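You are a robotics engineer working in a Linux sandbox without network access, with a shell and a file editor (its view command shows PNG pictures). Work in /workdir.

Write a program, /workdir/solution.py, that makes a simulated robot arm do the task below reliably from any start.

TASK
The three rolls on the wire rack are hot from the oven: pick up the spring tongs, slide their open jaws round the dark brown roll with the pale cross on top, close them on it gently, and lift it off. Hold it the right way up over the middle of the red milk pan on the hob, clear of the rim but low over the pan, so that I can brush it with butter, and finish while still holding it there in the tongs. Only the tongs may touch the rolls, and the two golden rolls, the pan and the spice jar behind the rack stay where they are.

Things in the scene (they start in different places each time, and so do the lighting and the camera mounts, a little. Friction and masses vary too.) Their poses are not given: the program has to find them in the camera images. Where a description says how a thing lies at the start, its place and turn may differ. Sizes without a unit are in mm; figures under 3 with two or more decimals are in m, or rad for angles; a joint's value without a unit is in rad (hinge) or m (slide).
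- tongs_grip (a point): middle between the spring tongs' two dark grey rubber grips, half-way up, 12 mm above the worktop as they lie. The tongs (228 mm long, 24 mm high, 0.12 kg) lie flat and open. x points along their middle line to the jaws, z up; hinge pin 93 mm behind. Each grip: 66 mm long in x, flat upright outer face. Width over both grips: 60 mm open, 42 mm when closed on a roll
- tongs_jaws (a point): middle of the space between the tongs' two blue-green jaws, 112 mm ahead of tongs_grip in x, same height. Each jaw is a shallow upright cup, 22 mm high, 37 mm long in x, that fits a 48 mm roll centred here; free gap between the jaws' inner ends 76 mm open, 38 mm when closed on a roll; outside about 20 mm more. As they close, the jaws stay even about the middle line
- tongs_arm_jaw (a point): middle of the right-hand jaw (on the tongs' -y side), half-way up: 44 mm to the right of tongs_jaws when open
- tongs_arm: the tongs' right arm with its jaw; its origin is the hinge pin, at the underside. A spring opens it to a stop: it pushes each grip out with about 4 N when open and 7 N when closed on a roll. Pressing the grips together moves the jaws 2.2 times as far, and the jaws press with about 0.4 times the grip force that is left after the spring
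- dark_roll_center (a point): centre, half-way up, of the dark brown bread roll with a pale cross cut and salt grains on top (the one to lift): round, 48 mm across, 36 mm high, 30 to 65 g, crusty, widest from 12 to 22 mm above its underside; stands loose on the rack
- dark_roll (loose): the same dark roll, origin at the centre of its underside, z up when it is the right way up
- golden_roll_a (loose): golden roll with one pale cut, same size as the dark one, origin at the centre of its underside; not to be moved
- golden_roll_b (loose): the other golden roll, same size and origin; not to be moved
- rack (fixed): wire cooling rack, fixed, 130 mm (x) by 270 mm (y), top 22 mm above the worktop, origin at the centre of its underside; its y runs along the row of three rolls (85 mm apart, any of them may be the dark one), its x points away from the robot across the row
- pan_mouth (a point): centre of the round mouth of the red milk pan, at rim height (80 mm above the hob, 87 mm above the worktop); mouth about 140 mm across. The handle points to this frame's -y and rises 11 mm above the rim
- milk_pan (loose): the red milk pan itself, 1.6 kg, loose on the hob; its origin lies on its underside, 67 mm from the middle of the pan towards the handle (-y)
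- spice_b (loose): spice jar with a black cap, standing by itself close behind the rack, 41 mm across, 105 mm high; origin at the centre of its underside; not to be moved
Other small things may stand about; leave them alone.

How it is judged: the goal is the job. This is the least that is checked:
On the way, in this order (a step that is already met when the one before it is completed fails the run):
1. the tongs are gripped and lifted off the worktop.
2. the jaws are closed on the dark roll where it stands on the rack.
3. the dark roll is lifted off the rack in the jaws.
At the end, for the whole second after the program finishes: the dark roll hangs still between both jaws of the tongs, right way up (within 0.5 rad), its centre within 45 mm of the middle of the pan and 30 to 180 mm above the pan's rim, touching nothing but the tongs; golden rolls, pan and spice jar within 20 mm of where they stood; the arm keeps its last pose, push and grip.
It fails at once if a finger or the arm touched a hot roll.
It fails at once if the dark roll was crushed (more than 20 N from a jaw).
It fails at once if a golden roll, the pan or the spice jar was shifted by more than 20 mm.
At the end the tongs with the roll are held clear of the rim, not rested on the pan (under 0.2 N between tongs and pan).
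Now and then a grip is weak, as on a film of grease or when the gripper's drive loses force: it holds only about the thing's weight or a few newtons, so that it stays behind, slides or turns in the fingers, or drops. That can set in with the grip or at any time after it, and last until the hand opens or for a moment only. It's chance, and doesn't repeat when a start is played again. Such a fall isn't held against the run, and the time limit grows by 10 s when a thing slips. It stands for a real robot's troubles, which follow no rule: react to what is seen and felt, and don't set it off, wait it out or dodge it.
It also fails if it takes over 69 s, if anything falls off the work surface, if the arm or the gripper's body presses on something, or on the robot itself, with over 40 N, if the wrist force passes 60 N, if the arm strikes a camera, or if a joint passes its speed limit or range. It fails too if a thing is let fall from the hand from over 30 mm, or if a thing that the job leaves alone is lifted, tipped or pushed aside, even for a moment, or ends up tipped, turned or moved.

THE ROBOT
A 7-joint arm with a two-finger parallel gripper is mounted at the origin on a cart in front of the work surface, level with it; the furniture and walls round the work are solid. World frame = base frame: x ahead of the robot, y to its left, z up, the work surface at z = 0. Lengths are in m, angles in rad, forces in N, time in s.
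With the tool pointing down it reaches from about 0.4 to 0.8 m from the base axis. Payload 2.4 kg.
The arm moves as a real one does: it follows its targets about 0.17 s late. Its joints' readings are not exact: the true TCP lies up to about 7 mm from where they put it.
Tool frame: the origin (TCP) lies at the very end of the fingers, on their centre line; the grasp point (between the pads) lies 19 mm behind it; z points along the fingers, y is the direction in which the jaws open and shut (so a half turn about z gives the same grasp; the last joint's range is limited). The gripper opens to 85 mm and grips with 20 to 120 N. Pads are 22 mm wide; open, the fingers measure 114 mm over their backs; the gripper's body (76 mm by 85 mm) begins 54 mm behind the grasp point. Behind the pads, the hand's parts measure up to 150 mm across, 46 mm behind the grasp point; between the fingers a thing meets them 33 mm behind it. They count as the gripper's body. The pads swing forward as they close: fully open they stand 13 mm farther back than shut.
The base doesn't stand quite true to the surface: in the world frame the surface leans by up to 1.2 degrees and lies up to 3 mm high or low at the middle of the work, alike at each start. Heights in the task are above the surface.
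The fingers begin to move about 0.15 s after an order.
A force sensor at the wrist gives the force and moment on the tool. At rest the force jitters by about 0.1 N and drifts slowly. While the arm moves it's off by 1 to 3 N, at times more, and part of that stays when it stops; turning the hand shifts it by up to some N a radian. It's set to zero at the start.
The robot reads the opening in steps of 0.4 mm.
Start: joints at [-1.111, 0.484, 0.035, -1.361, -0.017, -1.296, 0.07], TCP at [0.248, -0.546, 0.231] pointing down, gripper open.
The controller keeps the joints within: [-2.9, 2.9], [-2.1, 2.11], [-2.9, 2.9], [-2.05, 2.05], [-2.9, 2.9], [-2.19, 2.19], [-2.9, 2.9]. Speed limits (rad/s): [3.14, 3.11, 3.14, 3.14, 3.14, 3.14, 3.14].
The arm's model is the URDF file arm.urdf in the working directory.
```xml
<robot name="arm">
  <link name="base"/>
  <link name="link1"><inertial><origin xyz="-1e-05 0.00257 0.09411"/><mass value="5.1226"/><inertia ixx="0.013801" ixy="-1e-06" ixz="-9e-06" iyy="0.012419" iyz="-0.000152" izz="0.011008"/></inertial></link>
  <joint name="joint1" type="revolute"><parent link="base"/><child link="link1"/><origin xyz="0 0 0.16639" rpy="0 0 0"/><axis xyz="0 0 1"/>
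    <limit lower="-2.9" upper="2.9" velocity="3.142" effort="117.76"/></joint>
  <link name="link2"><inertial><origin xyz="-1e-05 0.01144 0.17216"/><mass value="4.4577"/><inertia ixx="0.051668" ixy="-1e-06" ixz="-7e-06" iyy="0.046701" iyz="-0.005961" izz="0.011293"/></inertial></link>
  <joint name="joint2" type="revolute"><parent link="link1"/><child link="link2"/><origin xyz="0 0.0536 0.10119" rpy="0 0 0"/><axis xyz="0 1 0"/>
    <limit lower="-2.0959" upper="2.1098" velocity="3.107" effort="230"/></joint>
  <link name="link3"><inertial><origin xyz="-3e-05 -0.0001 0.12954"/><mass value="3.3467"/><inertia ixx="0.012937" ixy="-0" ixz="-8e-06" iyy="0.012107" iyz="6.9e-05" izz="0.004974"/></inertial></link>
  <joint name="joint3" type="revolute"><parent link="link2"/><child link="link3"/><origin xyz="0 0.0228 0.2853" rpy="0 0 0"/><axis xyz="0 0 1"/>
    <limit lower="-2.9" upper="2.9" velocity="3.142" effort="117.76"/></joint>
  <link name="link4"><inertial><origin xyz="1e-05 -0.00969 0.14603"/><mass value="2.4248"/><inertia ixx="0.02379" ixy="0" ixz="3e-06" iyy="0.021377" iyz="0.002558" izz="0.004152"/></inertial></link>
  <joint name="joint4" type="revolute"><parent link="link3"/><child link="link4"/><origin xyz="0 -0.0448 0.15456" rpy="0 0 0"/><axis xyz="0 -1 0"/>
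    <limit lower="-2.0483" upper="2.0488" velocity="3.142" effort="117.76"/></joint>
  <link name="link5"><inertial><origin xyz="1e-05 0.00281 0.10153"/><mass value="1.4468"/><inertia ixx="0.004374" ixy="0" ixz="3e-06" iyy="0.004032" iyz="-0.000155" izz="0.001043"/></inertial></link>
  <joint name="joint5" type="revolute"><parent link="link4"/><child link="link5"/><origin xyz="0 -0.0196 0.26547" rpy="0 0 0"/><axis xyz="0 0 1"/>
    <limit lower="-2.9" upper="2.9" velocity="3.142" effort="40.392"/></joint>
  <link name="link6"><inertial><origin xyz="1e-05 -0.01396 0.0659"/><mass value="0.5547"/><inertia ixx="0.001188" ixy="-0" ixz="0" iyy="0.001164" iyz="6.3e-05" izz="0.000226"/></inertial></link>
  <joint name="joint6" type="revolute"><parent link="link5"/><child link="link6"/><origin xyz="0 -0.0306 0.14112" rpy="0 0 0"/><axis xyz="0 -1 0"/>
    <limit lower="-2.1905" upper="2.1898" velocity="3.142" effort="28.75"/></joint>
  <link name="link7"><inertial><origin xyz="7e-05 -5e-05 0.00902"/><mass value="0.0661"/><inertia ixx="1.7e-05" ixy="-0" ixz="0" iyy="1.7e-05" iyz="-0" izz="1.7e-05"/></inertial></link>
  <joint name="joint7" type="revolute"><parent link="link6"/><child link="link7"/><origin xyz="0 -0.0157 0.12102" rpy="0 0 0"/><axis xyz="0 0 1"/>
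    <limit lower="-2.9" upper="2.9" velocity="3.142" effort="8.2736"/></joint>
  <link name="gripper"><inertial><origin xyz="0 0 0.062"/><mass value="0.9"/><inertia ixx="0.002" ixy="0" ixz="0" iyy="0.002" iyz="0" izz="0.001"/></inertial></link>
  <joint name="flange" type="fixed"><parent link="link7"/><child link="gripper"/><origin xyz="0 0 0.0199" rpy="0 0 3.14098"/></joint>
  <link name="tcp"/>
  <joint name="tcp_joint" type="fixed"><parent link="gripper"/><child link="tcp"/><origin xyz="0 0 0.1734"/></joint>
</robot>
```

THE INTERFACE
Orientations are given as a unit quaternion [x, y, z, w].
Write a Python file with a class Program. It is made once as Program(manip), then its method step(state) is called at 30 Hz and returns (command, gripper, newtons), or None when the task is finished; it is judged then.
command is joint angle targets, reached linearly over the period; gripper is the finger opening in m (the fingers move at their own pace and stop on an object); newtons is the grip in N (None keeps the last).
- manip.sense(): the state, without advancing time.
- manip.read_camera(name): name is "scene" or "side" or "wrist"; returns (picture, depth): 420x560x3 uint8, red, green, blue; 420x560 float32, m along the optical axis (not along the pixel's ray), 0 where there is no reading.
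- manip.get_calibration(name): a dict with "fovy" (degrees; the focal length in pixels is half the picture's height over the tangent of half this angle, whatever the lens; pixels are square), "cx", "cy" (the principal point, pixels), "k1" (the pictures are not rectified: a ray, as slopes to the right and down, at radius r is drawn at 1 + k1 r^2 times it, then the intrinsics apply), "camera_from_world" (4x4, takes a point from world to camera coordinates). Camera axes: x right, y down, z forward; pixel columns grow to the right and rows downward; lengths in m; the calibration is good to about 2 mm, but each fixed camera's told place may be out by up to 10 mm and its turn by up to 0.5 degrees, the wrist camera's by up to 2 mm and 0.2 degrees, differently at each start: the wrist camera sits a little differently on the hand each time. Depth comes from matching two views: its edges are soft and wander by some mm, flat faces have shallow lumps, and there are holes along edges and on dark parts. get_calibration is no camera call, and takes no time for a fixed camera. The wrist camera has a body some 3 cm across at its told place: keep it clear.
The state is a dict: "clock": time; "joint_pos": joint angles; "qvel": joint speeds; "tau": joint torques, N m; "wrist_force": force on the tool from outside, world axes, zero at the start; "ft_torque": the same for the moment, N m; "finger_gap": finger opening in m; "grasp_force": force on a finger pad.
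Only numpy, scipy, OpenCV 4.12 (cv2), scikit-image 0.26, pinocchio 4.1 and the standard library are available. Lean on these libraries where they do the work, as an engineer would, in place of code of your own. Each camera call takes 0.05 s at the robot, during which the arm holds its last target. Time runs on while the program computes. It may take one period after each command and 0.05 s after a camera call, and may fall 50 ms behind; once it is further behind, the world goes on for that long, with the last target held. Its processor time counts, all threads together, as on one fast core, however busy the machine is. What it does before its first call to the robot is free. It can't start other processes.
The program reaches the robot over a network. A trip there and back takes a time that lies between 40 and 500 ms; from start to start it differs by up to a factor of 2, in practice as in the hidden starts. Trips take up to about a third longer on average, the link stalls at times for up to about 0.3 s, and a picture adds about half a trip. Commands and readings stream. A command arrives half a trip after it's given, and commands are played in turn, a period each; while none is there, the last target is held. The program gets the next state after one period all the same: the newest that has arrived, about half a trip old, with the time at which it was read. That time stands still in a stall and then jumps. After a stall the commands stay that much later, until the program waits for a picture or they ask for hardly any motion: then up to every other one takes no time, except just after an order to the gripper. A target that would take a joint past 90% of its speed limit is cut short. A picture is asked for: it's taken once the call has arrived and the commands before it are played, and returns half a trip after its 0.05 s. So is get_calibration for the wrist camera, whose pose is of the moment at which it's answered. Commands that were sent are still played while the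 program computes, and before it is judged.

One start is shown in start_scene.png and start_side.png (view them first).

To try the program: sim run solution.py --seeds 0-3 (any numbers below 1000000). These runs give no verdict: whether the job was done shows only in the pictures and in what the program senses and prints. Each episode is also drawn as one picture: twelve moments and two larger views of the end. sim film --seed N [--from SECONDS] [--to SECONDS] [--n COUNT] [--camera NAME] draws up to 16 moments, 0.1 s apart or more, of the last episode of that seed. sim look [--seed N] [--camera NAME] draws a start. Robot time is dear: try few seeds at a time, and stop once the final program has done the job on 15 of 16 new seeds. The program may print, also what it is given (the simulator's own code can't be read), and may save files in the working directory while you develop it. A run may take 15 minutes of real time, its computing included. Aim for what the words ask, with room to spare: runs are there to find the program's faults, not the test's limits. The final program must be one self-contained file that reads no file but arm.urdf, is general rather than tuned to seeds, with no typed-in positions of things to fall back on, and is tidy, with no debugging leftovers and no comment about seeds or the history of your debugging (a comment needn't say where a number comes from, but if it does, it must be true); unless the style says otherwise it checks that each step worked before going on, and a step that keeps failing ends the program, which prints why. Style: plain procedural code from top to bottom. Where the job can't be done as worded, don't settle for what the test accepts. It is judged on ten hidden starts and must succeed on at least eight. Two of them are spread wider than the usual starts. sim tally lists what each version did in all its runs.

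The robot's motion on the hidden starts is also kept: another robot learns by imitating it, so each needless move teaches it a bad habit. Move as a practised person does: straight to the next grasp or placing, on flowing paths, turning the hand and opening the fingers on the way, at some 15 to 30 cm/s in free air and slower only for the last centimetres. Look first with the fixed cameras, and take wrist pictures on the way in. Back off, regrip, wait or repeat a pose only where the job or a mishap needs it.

View /workdir/start_scene.png

View /workdir/start_side.png

```bash
cd /workdir; ls -la; sim --help; sim run --help; sim look --help; sim film --help; nproc; python -V
```

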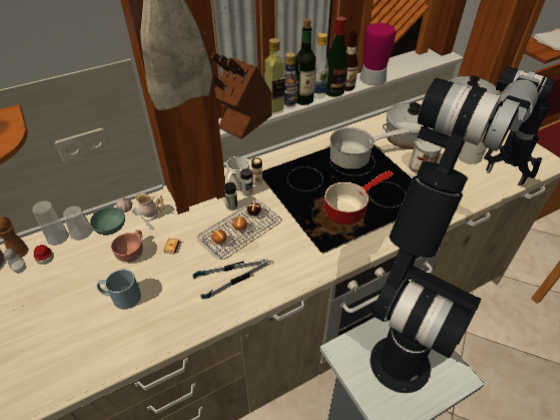

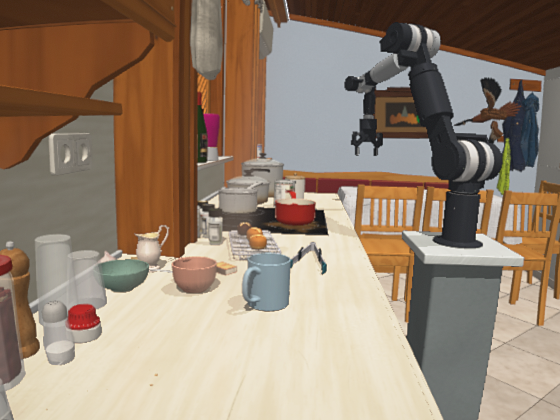

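```text
total 620
drwxr-xr-x  3 agent agent   4096 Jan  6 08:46 .
drwxr-xr-x 23 root  root    4096 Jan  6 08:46 ..
-rw-r--r--  1 agent agent   3470 Jan  1  1970 arm.urdf
drwxr-xr-x  2 agent agent   4096 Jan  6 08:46 pics
-rw-r--r--  1 agent agent 311778 Jan  1  1970 start_scene.png
-rw-r--r--  1 agent agent 301153 Jan  1  1970 start_side.png
usage: sim [-h] {run,look,film,tally} ...

positional arguments:
  {run,look,film,tally}

options:
  -h, --help            show this help message and exit
usage: sim run [-h] [--seeds SEEDS] [--film] program

positional arguments:
  program

options:
  -h, --help     show this help message and exit
  --seeds SEEDS
  --film
usage: sim look [-h] [--seed SEED] [--camera CAMERA]

options:
  -h, --help       show this help message and exit
  --seed SEED
  --camera CAMERA
usage: sim film [-h] [--seed SEED] [--from START] [--to STOP] [--n N]
                [--camera CAMERA]

options:
  -h, --help       show this help message and exit
  --seed SEED
  --from START
  --to STOP
  --n N
  --camera CAMERA
4
Python 3.13.15
```

```bash
cd /workdir; mkdir -p dev data; cat > dev/dump.py <<'E'
import numpy as np, pickle, time, os
class Program:
    def __init__(s, m):
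        s.m=m
    def step(s, st):
        d={'state':st}
        for c in ['scene','side','wrist']:
            t=s.m.sense()['clock']
            d[c]=s.m.read_camera(c)+(s.m.get_calibration(c),)
            print(c,t,s.m.sense()['clock'],d[c][2])
        print(st)
        n=len([f for f in os.listdir('/workdir/data') if f.startswith('start')])
        pickle.dump(d,open(f'/workdir/data/start{time.time():.3f}.pkl','wb'))
        return None
E
time sim run dev/dump.py --seeds 0; ls pics data; sim tally
```

```text
seed 0: ran (2.13 s)
  peaks (forces smoothed over 0.04 s; joint_speed as a share of its limit): {'wrist_N': 0.02, 'joint_speed': 0.0}
  printed:
    scene 0.0 0.1667 {'fovy': 49.07407479926458, 'cx': 277.8189535056973, 'cy': 211.02418333027617, 'k1': 0.008709258190598349, 'camera_from_world': array([[-0.50020524, -0.86545263, -0.02804397,  0.30896495],
           [-0.6321288 ,  0.38710197, -0.67124157,  0.37756562],
           [ 0.59178366, -0.31803115, -0.74070796,  1.24565432],
           [ 0.        ,  0.        ,  0.        ,  1.        ]])}
    side 0.1667 0.4 {'fovy': 51.76431390762625, 'cx': 275.7440913759953, 'cy': 209.15210198551443, 'k1': -0.13052638820435888, 'camera_from_world': array([[-0.99860704, -0.05223562, -0.00744474,  0.56707918],
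           [-0.00235195,  0.185024  , -0.98273119,  0.06493591],
           [ 0.05271103, -0.98134477, -0.18488912,  1.36200561],
           [ 0.        ,  0.        ,  0.        ,  1.        ]])}
    wrist 0.4 0.775 {'fovy': 59.06156872211625, 'cx': 278.94891198230835, 'cy': 203.88227102222197, 'k1': -0.050803603872525874, 'camera_from_world': array([[-9.11144243e-01, -4.12087141e-01, -5.96265649e-04,
             2.50766237e-02],
           [-3.89425120e-01,  8.60562408e-01,  3.28299280e-01,
             5.22833277e-01],
           [-1.34774788e-01,  2.99360200e-01, -9.44573569e-01,
             5.76462059e-01],
           [ 0.00000000e+00,  0.00000000e+00,  0.00000000e+00,
             1.00000000e+00]])}
    {'clock': 0.0, 'joint_pos': array([-1.11129531,  0.48551757,  0.03536889, -1.36186033, -0.01701174,
           -1.29650442,  0.07010216]), 'qvel': array([-0.00071572, -0.00031082, -0.00064256, -0.0001187 ,  0.00039696,
            0.00190734,  0.00047212]), 'tau': array([-9.51501085e-02, -3.49330269e+01, -1.49867692e+00,  1.42323650e+01,
           -6.09166362e-01, -9.22235283e-03,  6.93801523e-03]), 'wrist_force': array([0., 0., 0.]), 'ft_torque': array([-0.00337473, -0.0021829 , -0.00507613]), 'grasp_force': 0.0, 'finger_gap': 0.08554}
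1 run
data:
start1799225311.968.pkl

pics:
version 1, dev/dump.py: 1 runs, on seeds 0; peak wrist force 0 N, highest fall 0 mm, largest shift of a thing to be left alone 0 mm
The program as it stands hasn't run.

real	0m8.669s
user	0m0.034s
sys	0m0.000s
```

```bash
cd /workdir; sed -i '/print/d' dev/dump.py; time sim run dev/dump.py --seeds 1-11 | grep seed; ls data pics
cat > dev/view.py <<'E'
import pickle,glob,cv2,numpy as np
fs=sorted(glob.glob('data/start*.pkl'))
ims=[]
for f in fs:
    d=pickle.load(open(f,'rb'))
    ims.append(cv2.resize(d['scene'][0][120:340,130:430],None,fx=2,fy=2,interpolation=cv2.INTER_CUBIC))
cv2.imwrite('pics/m.png',np.vstack([np.hstack(ims[i:i+3]) for i in range(0,12,3)])[...,::-1])
E
python dev/view.py
```

View /workdir/pics/m.png

```text
seed 1: ran (1.98 s)
seed 2: ran (2.0 s)
seed 3: ran (2.11 s)
seed 4: ran (1.83 s)
seed 5: ran (2.23 s)
seed 6: ran (1.81 s)
seed 7: ran (2.15 s)
seed 8: ran (2.07 s)
seed 9: ran (1.97 s)
seed 10: ran (2.1 s)
seed 11: ran (2.08 s)
data:
start1799225311.968.pkl
start1799225332.697.pkl
start1799225332.834.pkl
start1799225332.910.pkl
start1799225333.736.pkl
start1799225341.225.pkl
start1799225341.915.pkl
start1799225342.348.pkl
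start1799225342.712.pkl
start1799225348.257.pkl
start1799225348.439.pkl
start1799225348.750.pkl

pics:

real	0m24.447s
user	0m0.034s
sys	0m0.011s
```

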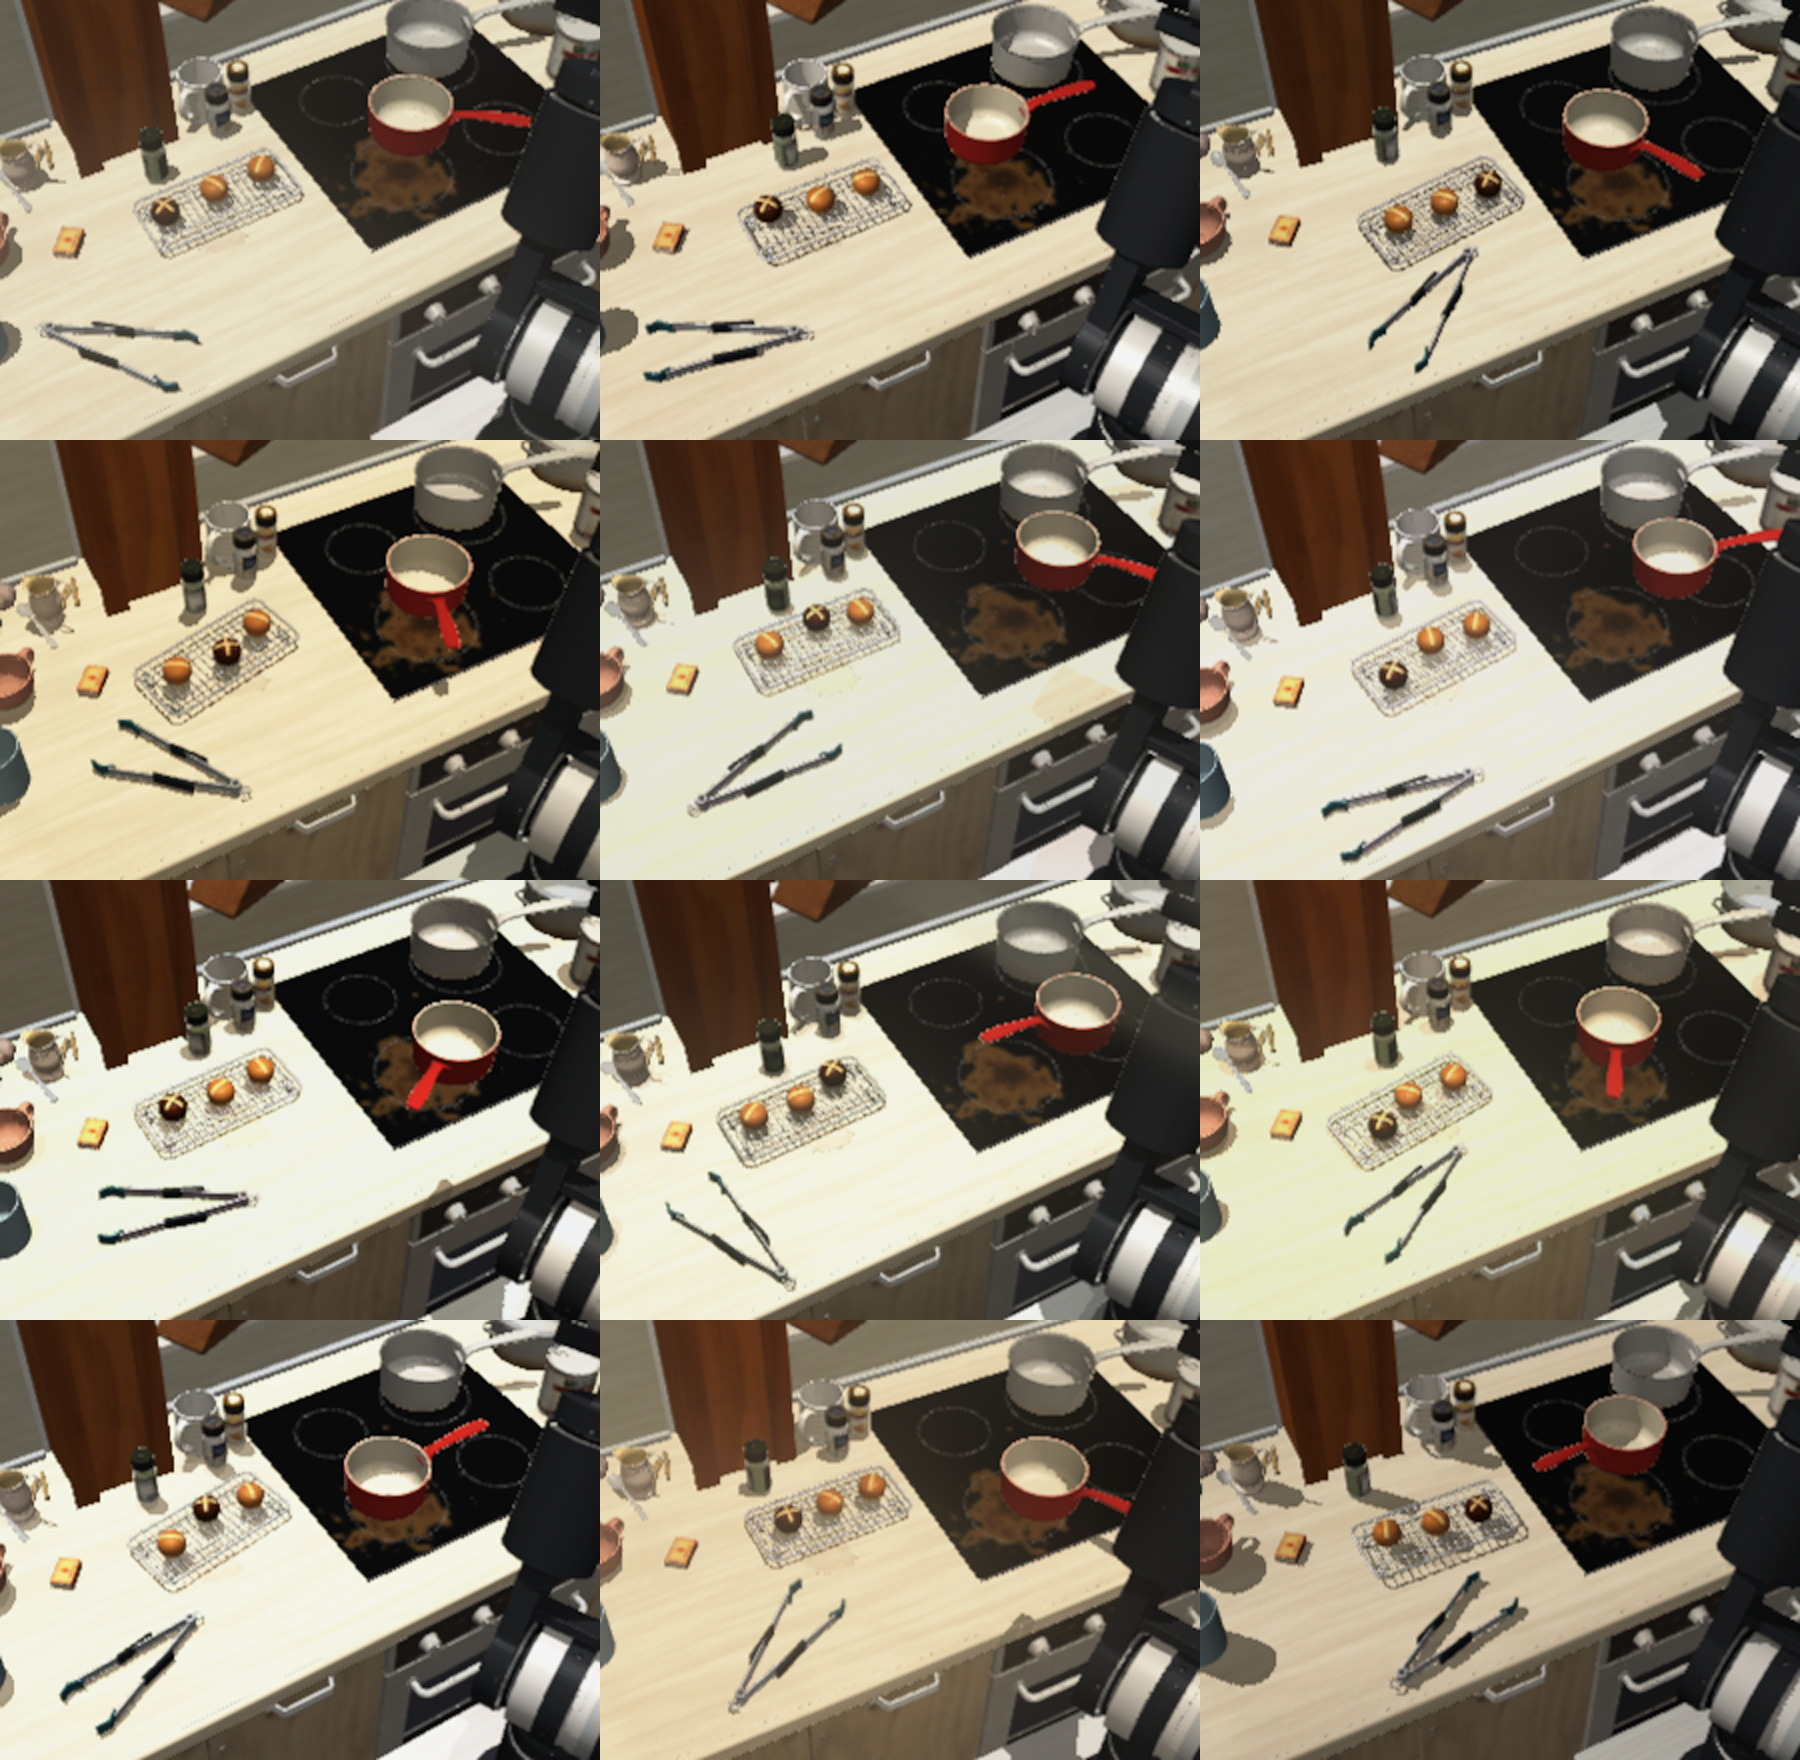

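```bash
cd /workdir; cat > dev/ortho.py <<'E'
import pickle,glob,cv2,numpy as np,sys
def proj(cal,P):
    T=cal['camera_from_world'];p=P@T[:3,:3].T+T[:3,3]
    s=p[...,:2]/p[...,2:];s=s*(1+cal['k1']*(s**2).sum(-1,keepdims=True))
    f=210/np.tan(np.radians(cal['fovy'])/2)
    return s*f+[cal['cx'],cal['cy']]
def cloud(cal,dep):
    f=210/np.tan(np.radians(cal['fovy'])/2)
    u,v=np.meshgrid(np.arange(560),np.arange(420));d=np.stack([(u-cal['cx'])/f,(v-cal['cy'])/f],-1);s=d.copy()
    for i in range(8): s=d/(1+cal['k1']*(s**2).sum(-1,keepdims=True))
    p=np.dstack([s,np.ones((420,560))])*dep[...,None]
    T=np.linalg.inv(cal['camera_from_world']);return p@T[:3,:3].T+T[:3,3]
if __name__=='__main__':
    fs=sorted(glob.glob('data/start*.pkl'))
    d=pickle.load(open(fs[0],'rb'))
    im,dep,cal=d['scene']
    X,Y=np.meshgrid(np.arange(1.1,0.25,-.0015),np.arange(.75,-.6,-.0015),indexing='ij')
    uv=proj(cal,np.dstack([X,Y,0*X])).astype('f4')
    o=cv2.remap(im,uv[...,0],uv[...,1],cv2.INTER_CUBIC)
    for x in np.arange(.3,1.1,.1): cv2.putText(o,f'{x:.1f}',(0,int((1.1-x)/.0015)),0,.5,(255,0,0)); o[int((1.1-x)/.0015),::5]=(255,0,0)
    for y in np.arange(-.5,.71,.1): cv2.putText(o,f'{y:.1f}',(int((.75-y)/.0015),15),0,.5,(255,0,0)); o[::5,int((.75-y)/.0015)]=(255,0,0)
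    P=cloud(cal,dep);h=cv2.applyColorMap(np.clip((P[...,2]+.02)/.12*255,0,255).astype('u1'),cv2.COLORMAP_TURBO);h[dep==0]=0
    h=cv2.resize(h[120:340,130:430],None,fx=3,fy=3,interpolation=0)
    cv2.imwrite('pics/m.png',np.vstack([o[...,::-1],h]))
    for c in ['scene','side','wrist']: print(np.linalg.inv(d[c][2]['camera_from_world']))
    cv2.imwrite('pics/w.png',d['wrist'][0][...,::-1])
    import pinocchio as pin
    m=pin.buildModelFromUrdf('arm.urdf');dd=m.createData();np.set_printoptions(precision=4,suppress=True)
    for f in fs[:5]:
        d=pickle.load(open(f,'rb'))
        pin.framesForwardKinematics(m,dd,d['state']['joint_pos']);T=dd.oMf[m.getFrameId('tcp')].homogeneous
        print(np.linalg.inv(T)@np.linalg.inv(d['wrist'][2]['camera_from_world']))
    print(T)
E
python dev/ortho.py
```

View /workdir/pics/m.png

View /workdir/pics/w.png

```text
[[-0.50020524 -0.6321288   0.59178366 -0.34394188]
 [-0.86545263  0.38710197 -0.31803115  0.517395  ]
 [-0.02804397 -0.67124157 -0.74070796  1.18476842]
 [ 0.          0.          0.          1.        ]]
[[-0.99860704 -0.00235195  0.05271103  0.49464927]
 [-0.05223562  0.185024   -0.98134477  1.35420411]
 [-0.00744474 -0.98273119 -0.18488912  0.31985632]
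 [ 0.          0.          0.          1.        ]]
[[-9.11144243e-01 -3.89425120e-01 -1.34774788e-01  3.04145385e-01]
 [-4.12087141e-01  8.60562408e-01  2.99360200e-01 -6.12166707e-01]
 [-5.96265649e-04  3.28299280e-01 -9.44573569e-01  3.72879988e-01]
 [ 0.00000000e+00  0.00000000e+00  0.00000000e+00  1.00000000e+00]]
[[-0.0012 -0.9452 -0.3264  0.0833]
 [ 1.     -0.0009 -0.001  -0.0241]
 [ 0.0006 -0.3264  0.9452 -0.1427]
 [ 0.      0.      0.      1.    ]]
[[-0.0012 -0.9452 -0.3264  0.0833]
 [ 1.     -0.0009 -0.001  -0.0241]
 [ 0.0006 -0.3264  0.9452 -0.1427]
 [ 0.      0.      0.      1.    ]]
[[-0.0012 -0.9452 -0.3264  0.0833]
 [ 1.     -0.0009 -0.001  -0.0241]
 [ 0.0006 -0.3264  0.9452 -0.1427]
 [ 0.      0.      0.      1.    ]]
[[-0.0012 -0.9452 -0.3264  0.0833]
 [ 1.     -0.0009 -0.001  -0.0241]
 [ 0.0006 -0.3264  0.9452 -0.1427]
 [ 0.      0.      0.      1.    ]]
[[-0.0012 -0.9452 -0.3264  0.0833]
 [ 1.     -0.0009 -0.001  -0.0241]
 [ 0.0006 -0.3264  0.9452 -0.1427]
 [ 0.      0.      0.      1.    ]]
[[ 0.4132 -0.9107 -0.0008  0.2477]
 [-0.9106 -0.4132  0.0018 -0.546 ]
 [-0.002   0.     -1.      0.2303]
 [ 0.      0.      0.      1.    ]]
```

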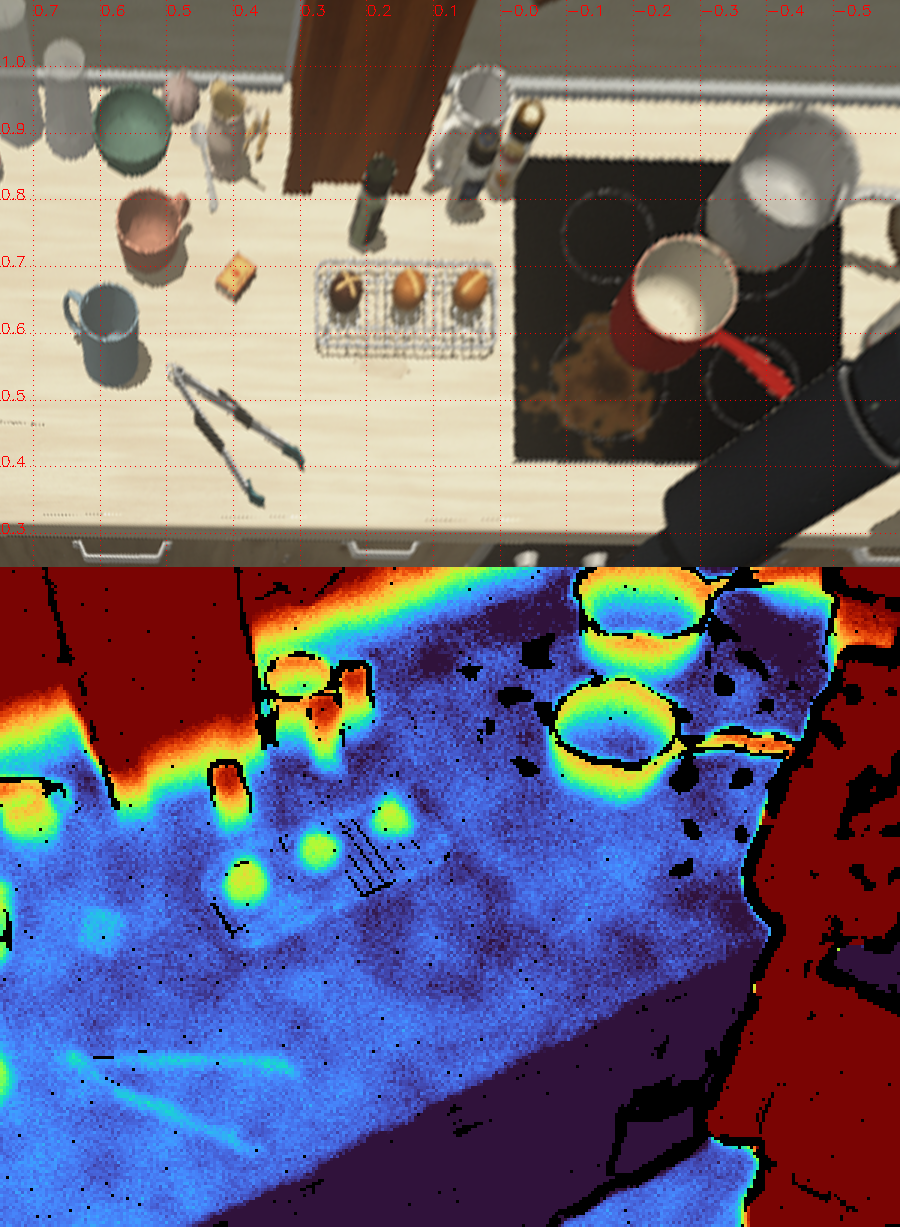

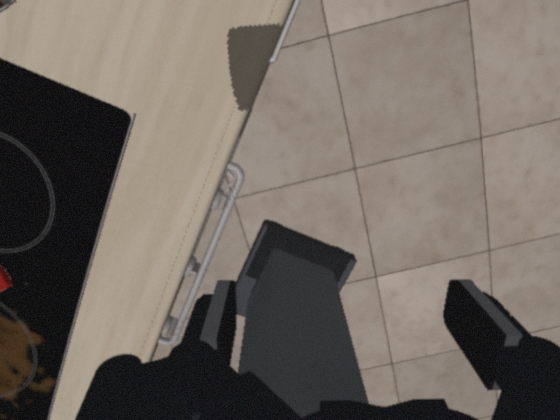

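```bash
cd /workdir; cat > dev/look.py <<'E'
import numpy as np, pickle, time, pinocchio as pin
from scipy.spatial.transform import Rotation as R
M=pin.buildModelFromUrdf('arm.urdf');D=M.createData();F=M.getFrameId('tcp')
def ik(T,q):
    q=q.copy()
    for i in range(100):
        J=pin.computeFrameJacobian(M,D,q,F,pin.LOCAL_WORLD_ALIGNED);pin.framesForwardKinematics(M,D,q);C=D.oMf[F]
        e=np.r_[T[0]-C.translation,pin.log3(T[1]@C.rotation.T)]
        dq=J.T@np.linalg.solve(J@J.T+1e-4*np.eye(6),e);q+=dq*min(1,.2/max(1e-9,abs(dq).max()))
        q=np.clip(q,M.lowerPositionLimit+.05,M.upperPositionLimit-.05)
    return q
def rot(yaw,tilt): return (R.from_euler('z',yaw)*R.from_euler('y',-tilt)*R.from_euler('x',np.pi)).as_matrix()
class Program:
    def __init__(s, m):
        s.m=m;s.g=s.run()
    def step(s, st):
        s.st=st
        return next(s.g,None)
    def run(s):
        q=s.st['joint_pos'];out=[]
        out.append(s.m.read_camera('scene')+(s.m.get_calibration('scene'),s.st))
        for p,yaw,tilt in [((.5,-.15,.2),0,.4),((.5,.14,.16),0,.4),((.45,.24,.2),1.8,.0),((.45,.25,.12),1.8,.4)]:
            q1=ik((np.array(p),rot(yaw,tilt)),q);print(q1)
            for u in np.linspace(0,1,70):
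                yield q+(q1-q)*(3*u*u-2*u**3),.085,20
            for i in range(15): yield q1,.085,20
            q=q1
            out.append(s.m.read_camera('wrist')+(s.m.get_calibration('wrist'),s.st))
            print(s.st['joint_pos']-q1,s.st['wrist_force'])
        pickle.dump(out,open('/workdir/data/look.pkl','wb'))
E
sim run dev/look.py --seeds 0
cat > dev/v2.py <<'E'
import pickle,cv2,numpy as np,sys
sys.path.insert(0,'dev');from ortho import *
o=pickle.load(open('data/look.pkl','rb'));rows=[]
for im,dep,cal,st in o[1:]:
    P=cloud(cal,dep);h=cv2.applyColorMap(np.clip((P[...,2]+.02)/.1*255,0,255).astype('u1'),cv2.COLORMAP_TURBO);h[dep==0]=0
    rows.append(np.hstack([im[...,::-1],h]))
cv2.imwrite('pics/m.png',np.vstack(rows))
E
python dev/v2.py
```

View /workdir/pics/m.png

```text
seed 0: ran (14.28 s)
  peaks (forces smoothed over 0.04 s; joint_speed as a share of its limit): {'wrist_N': 0.56, 'joint_speed': 0.35}
  printed:
    [-0.45984402  0.10371353  0.17902859 -1.9983      0.15034342 -0.65532469
     -0.38643436]
    [-0.00090346  0.00062589 -0.000279    0.00061573 -0.00012185 -0.00022141
      0.000142  ] [-1.15294397 -0.77466959 -0.19478287]
    [ 0.69720815  0.2499025  -0.29141711 -1.9983     -0.18368363 -0.5211774
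      0.5710247 ]
    [-1.07872466e-03 -2.43255652e-04  3.45399125e-04  7.65012650e-05
      2.62286517e-04 -8.29818334e-05 -4.27986352e-04] [-0.98916113 -0.36935261 -0.40329445]
    [ 0.40338193  0.29050389  0.19076395 -1.72055991 -0.05991263 -1.13620077
     -1.18780296]
    [ 7.37729591e-04  3.51062951e-05 -8.91706057e-04 -7.63192612e-04
     -5.84258700e-04  7.53043255e-04  1.29443397e-03] [-0.40450034 -1.888948    0.15208004]
    [ 0.13468393  0.38441408  0.24266657 -1.8374667   0.39035165 -0.91468761
     -1.67918614]
    [ 3.47730670e-04 -1.86193780e-04  9.49970640e-06  1.34463339e-04
     -1.78543306e-04 -8.58337693e-05  1.38014346e-04] [-0.77528967 -1.48103311 -0.37236225]
seed 0 drawn, picture: /workdir/pics/film_13_0.png
1 run
```

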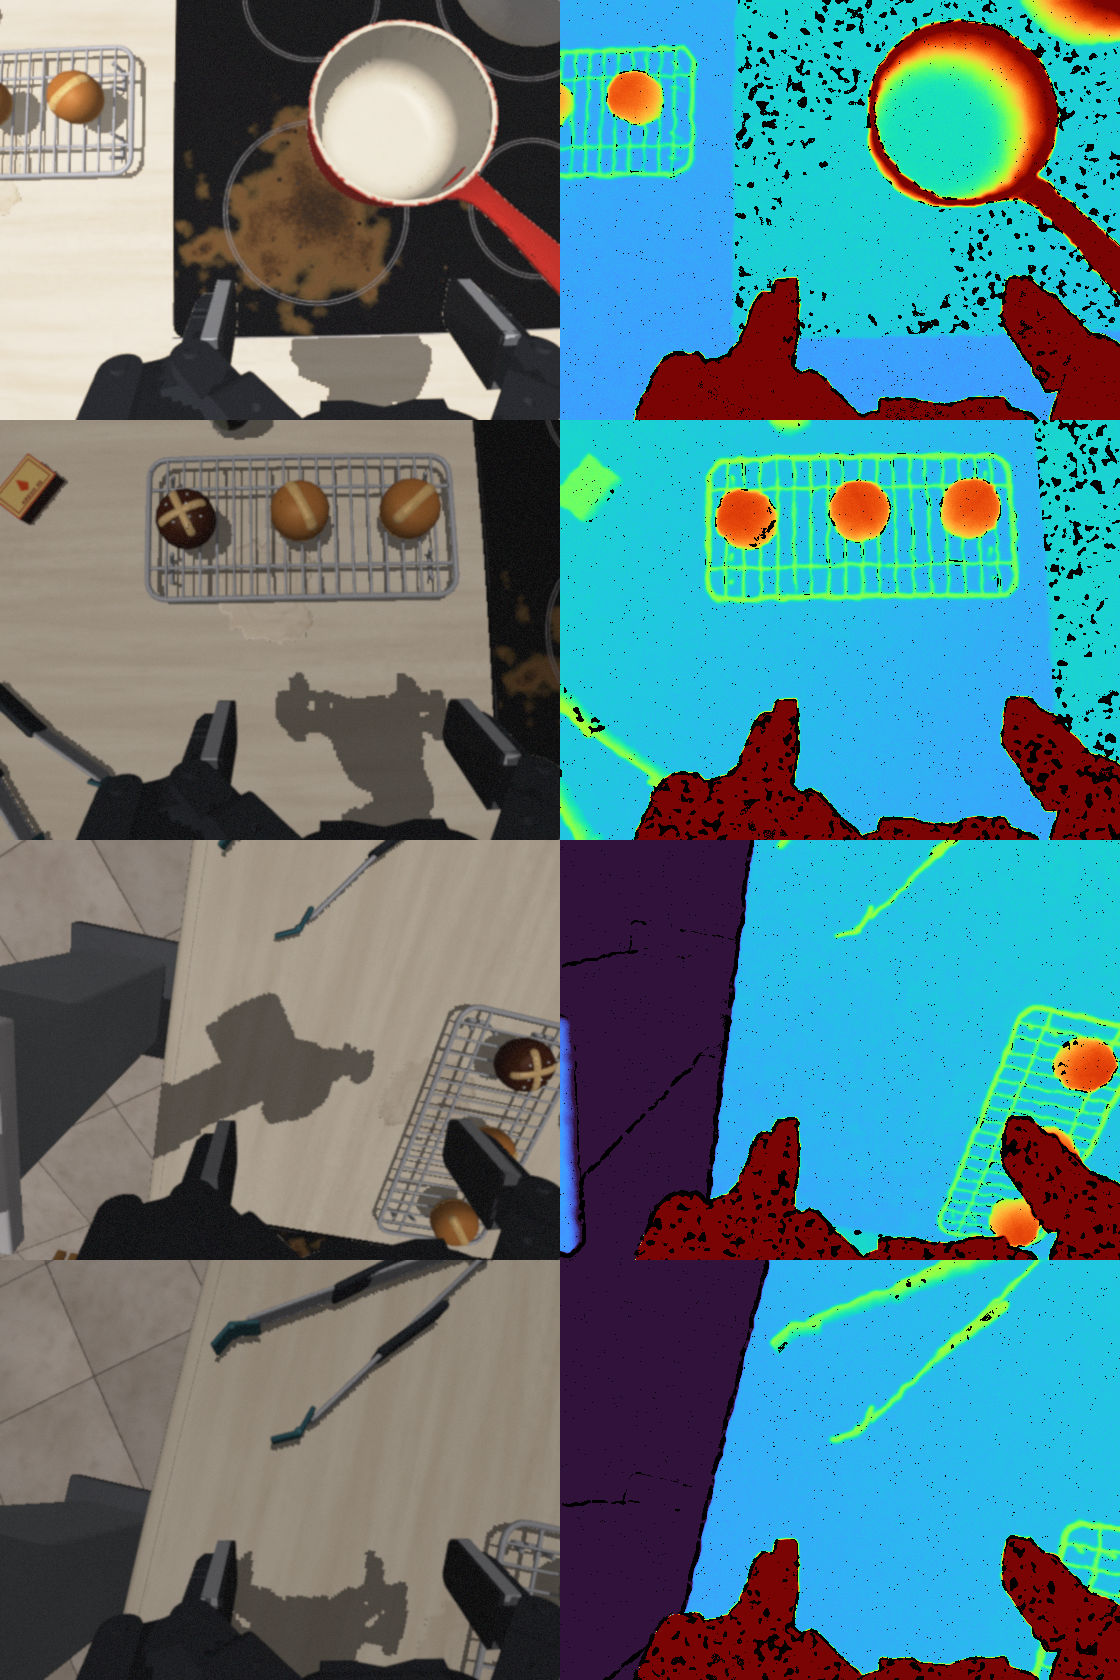

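```bash
cd /workdir; cat > dev/v3.py <<'E'
import pickle,glob,cv2,numpy as np,sys
sys.path.insert(0,'dev');from ortho import *
fs=sorted(glob.glob('data/start*.pkl'));ims=[]
for f in fs:
    d=pickle.load(open(f,'rb'));im,dep,cal=d['scene'];P=cloud(cal,dep)
    m=(dep>0)&(P[...,0]>.35)&(P[...,0]<.8)&(P[...,1]>0)&(P[...,1]<.7)&(abs(P[...,2])<.03)
    Q=P[m];A=np.c_[Q[:,:2]-[.55,.2],np.ones(len(Q))];k=np.ones(len(Q),bool)
    for i in range(5):
        c=np.linalg.lstsq(A[k],Q[k,2],rcond=None)[0];k=abs(A@c-Q[:,2])<.007
    print(np.round(c,4),np.std((A@c-Q[:,2])[k]).round(4),np.median(im[m],0),round(cal['fovy'],1),d['wrist'][2]['fovy'],d['wrist'][2]['cy'])
    g=im.astype(float);teal=(np.minimum(g[...,1],g[...,2])-g[...,0])/(g.mean(-1)+20)
    h=P[...,2]-((P[...,:2]-[.55,.2])@c[:2]+c[2])
    s=np.s_[230:330,135:300]
    a=im[s][...,::-1];b=cv2.applyColorMap(np.clip(teal[s]*600,0,255).astype('u1'),cv2.COLORMAP_TURBO);e=cv2.applyColorMap(np.clip((h[s]+.005)*8000,0,255).astype('u1'),cv2.COLORMAP_TURBO)
    ims.append(cv2.resize(np.hstack([a,b,e]),None,fx=2,fy=2,interpolation=0))
cv2.imwrite('pics/m.png',np.vstack([np.hstack(ims[i:i+2]) for i in range(0,12,2)]))
o=pickle.load(open('data/look.pkl','rb'))
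for im,dep,cal,st in o[1:]:
    P=cloud(cal,dep);m=(dep>0)&(P[...,0]>.35)&(P[...,0]<.8)&(P[...,1]>0)&(P[...,1]<.7)&(abs(P[...,2])<.03)
    Q=P[m];A=np.c_[Q[:,:2]-[.55,.2],np.ones(len(Q))];k=np.ones(len(Q),bool)
    for t in [.01,.006,.003,.002,.002]:
        c=np.linalg.lstsq(A[k],Q[k,2],rcond=None)[0];k=abs(A@c-Q[:,2])<t
    print(np.round(c,4),np.std((A@c-Q[:,2])[k]).round(4))
E
python dev/v3.py
```

View /workdir/pics/m.png

```text
[-0.0082  0.0148 -0.007 ] 0.0033 [230. 219. 188.] 49.1 59.06156872211625 203.88227102222197
[-0.0001  0.0165 -0.0038] 0.0033 [228. 214. 182.] 49.1 59.06156872211625 203.88227102222197
[-0.0012  0.0047 -0.0038] 0.0033 [226. 213. 182.] 49.1 59.06156872211625 203.88227102222197
[-0.      0.0143 -0.0021] 0.0033 [236. 223. 180.] 49.1 59.06156872211625 203.88227102222197
[-0.0058  0.0066  0.002 ] 0.0033 [229. 229. 208.] 49.1 59.06156872211625 203.88227102222197
[0.0023 0.0077 0.0024] 0.0033 [234. 232. 214.] 49.1 59.06156872211625 203.88227102222197
[-0.0014  0.003  -0.0005] 0.0032 [240. 241. 225.] 49.1 59.06156872211625 203.88227102222197
[-0.0049  0.0118 -0.0054] 0.0032 [242. 240. 217.] 49.1 59.06156872211625 203.88227102222197
[0.0034 0.0031 0.0052] 0.0033 [232. 234. 198.] 49.1 59.06156872211625 203.88227102222197
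[ 0.0023  0.0138 -0.0013] 0.0032 [244. 242. 224.] 49.1 59.06156872211625 203.88227102222197
[0.0003 0.0146 0.0057] 0.0033 [231. 215. 177.] 49.1 59.06156872211625 203.88227102222197
[-0.0088  0.0058 -0.007 ] 0.0033 [207. 190. 160.] 49.1 59.06156872211625 203.88227102222197
[0.0059 0.0015 0.0023] 0.0008
[0.0069 0.0122 0.0055] 0.0008
[0.0067 0.0106 0.0059] 0.0008
[0.0107 0.0068 0.0047] 0.0007
```

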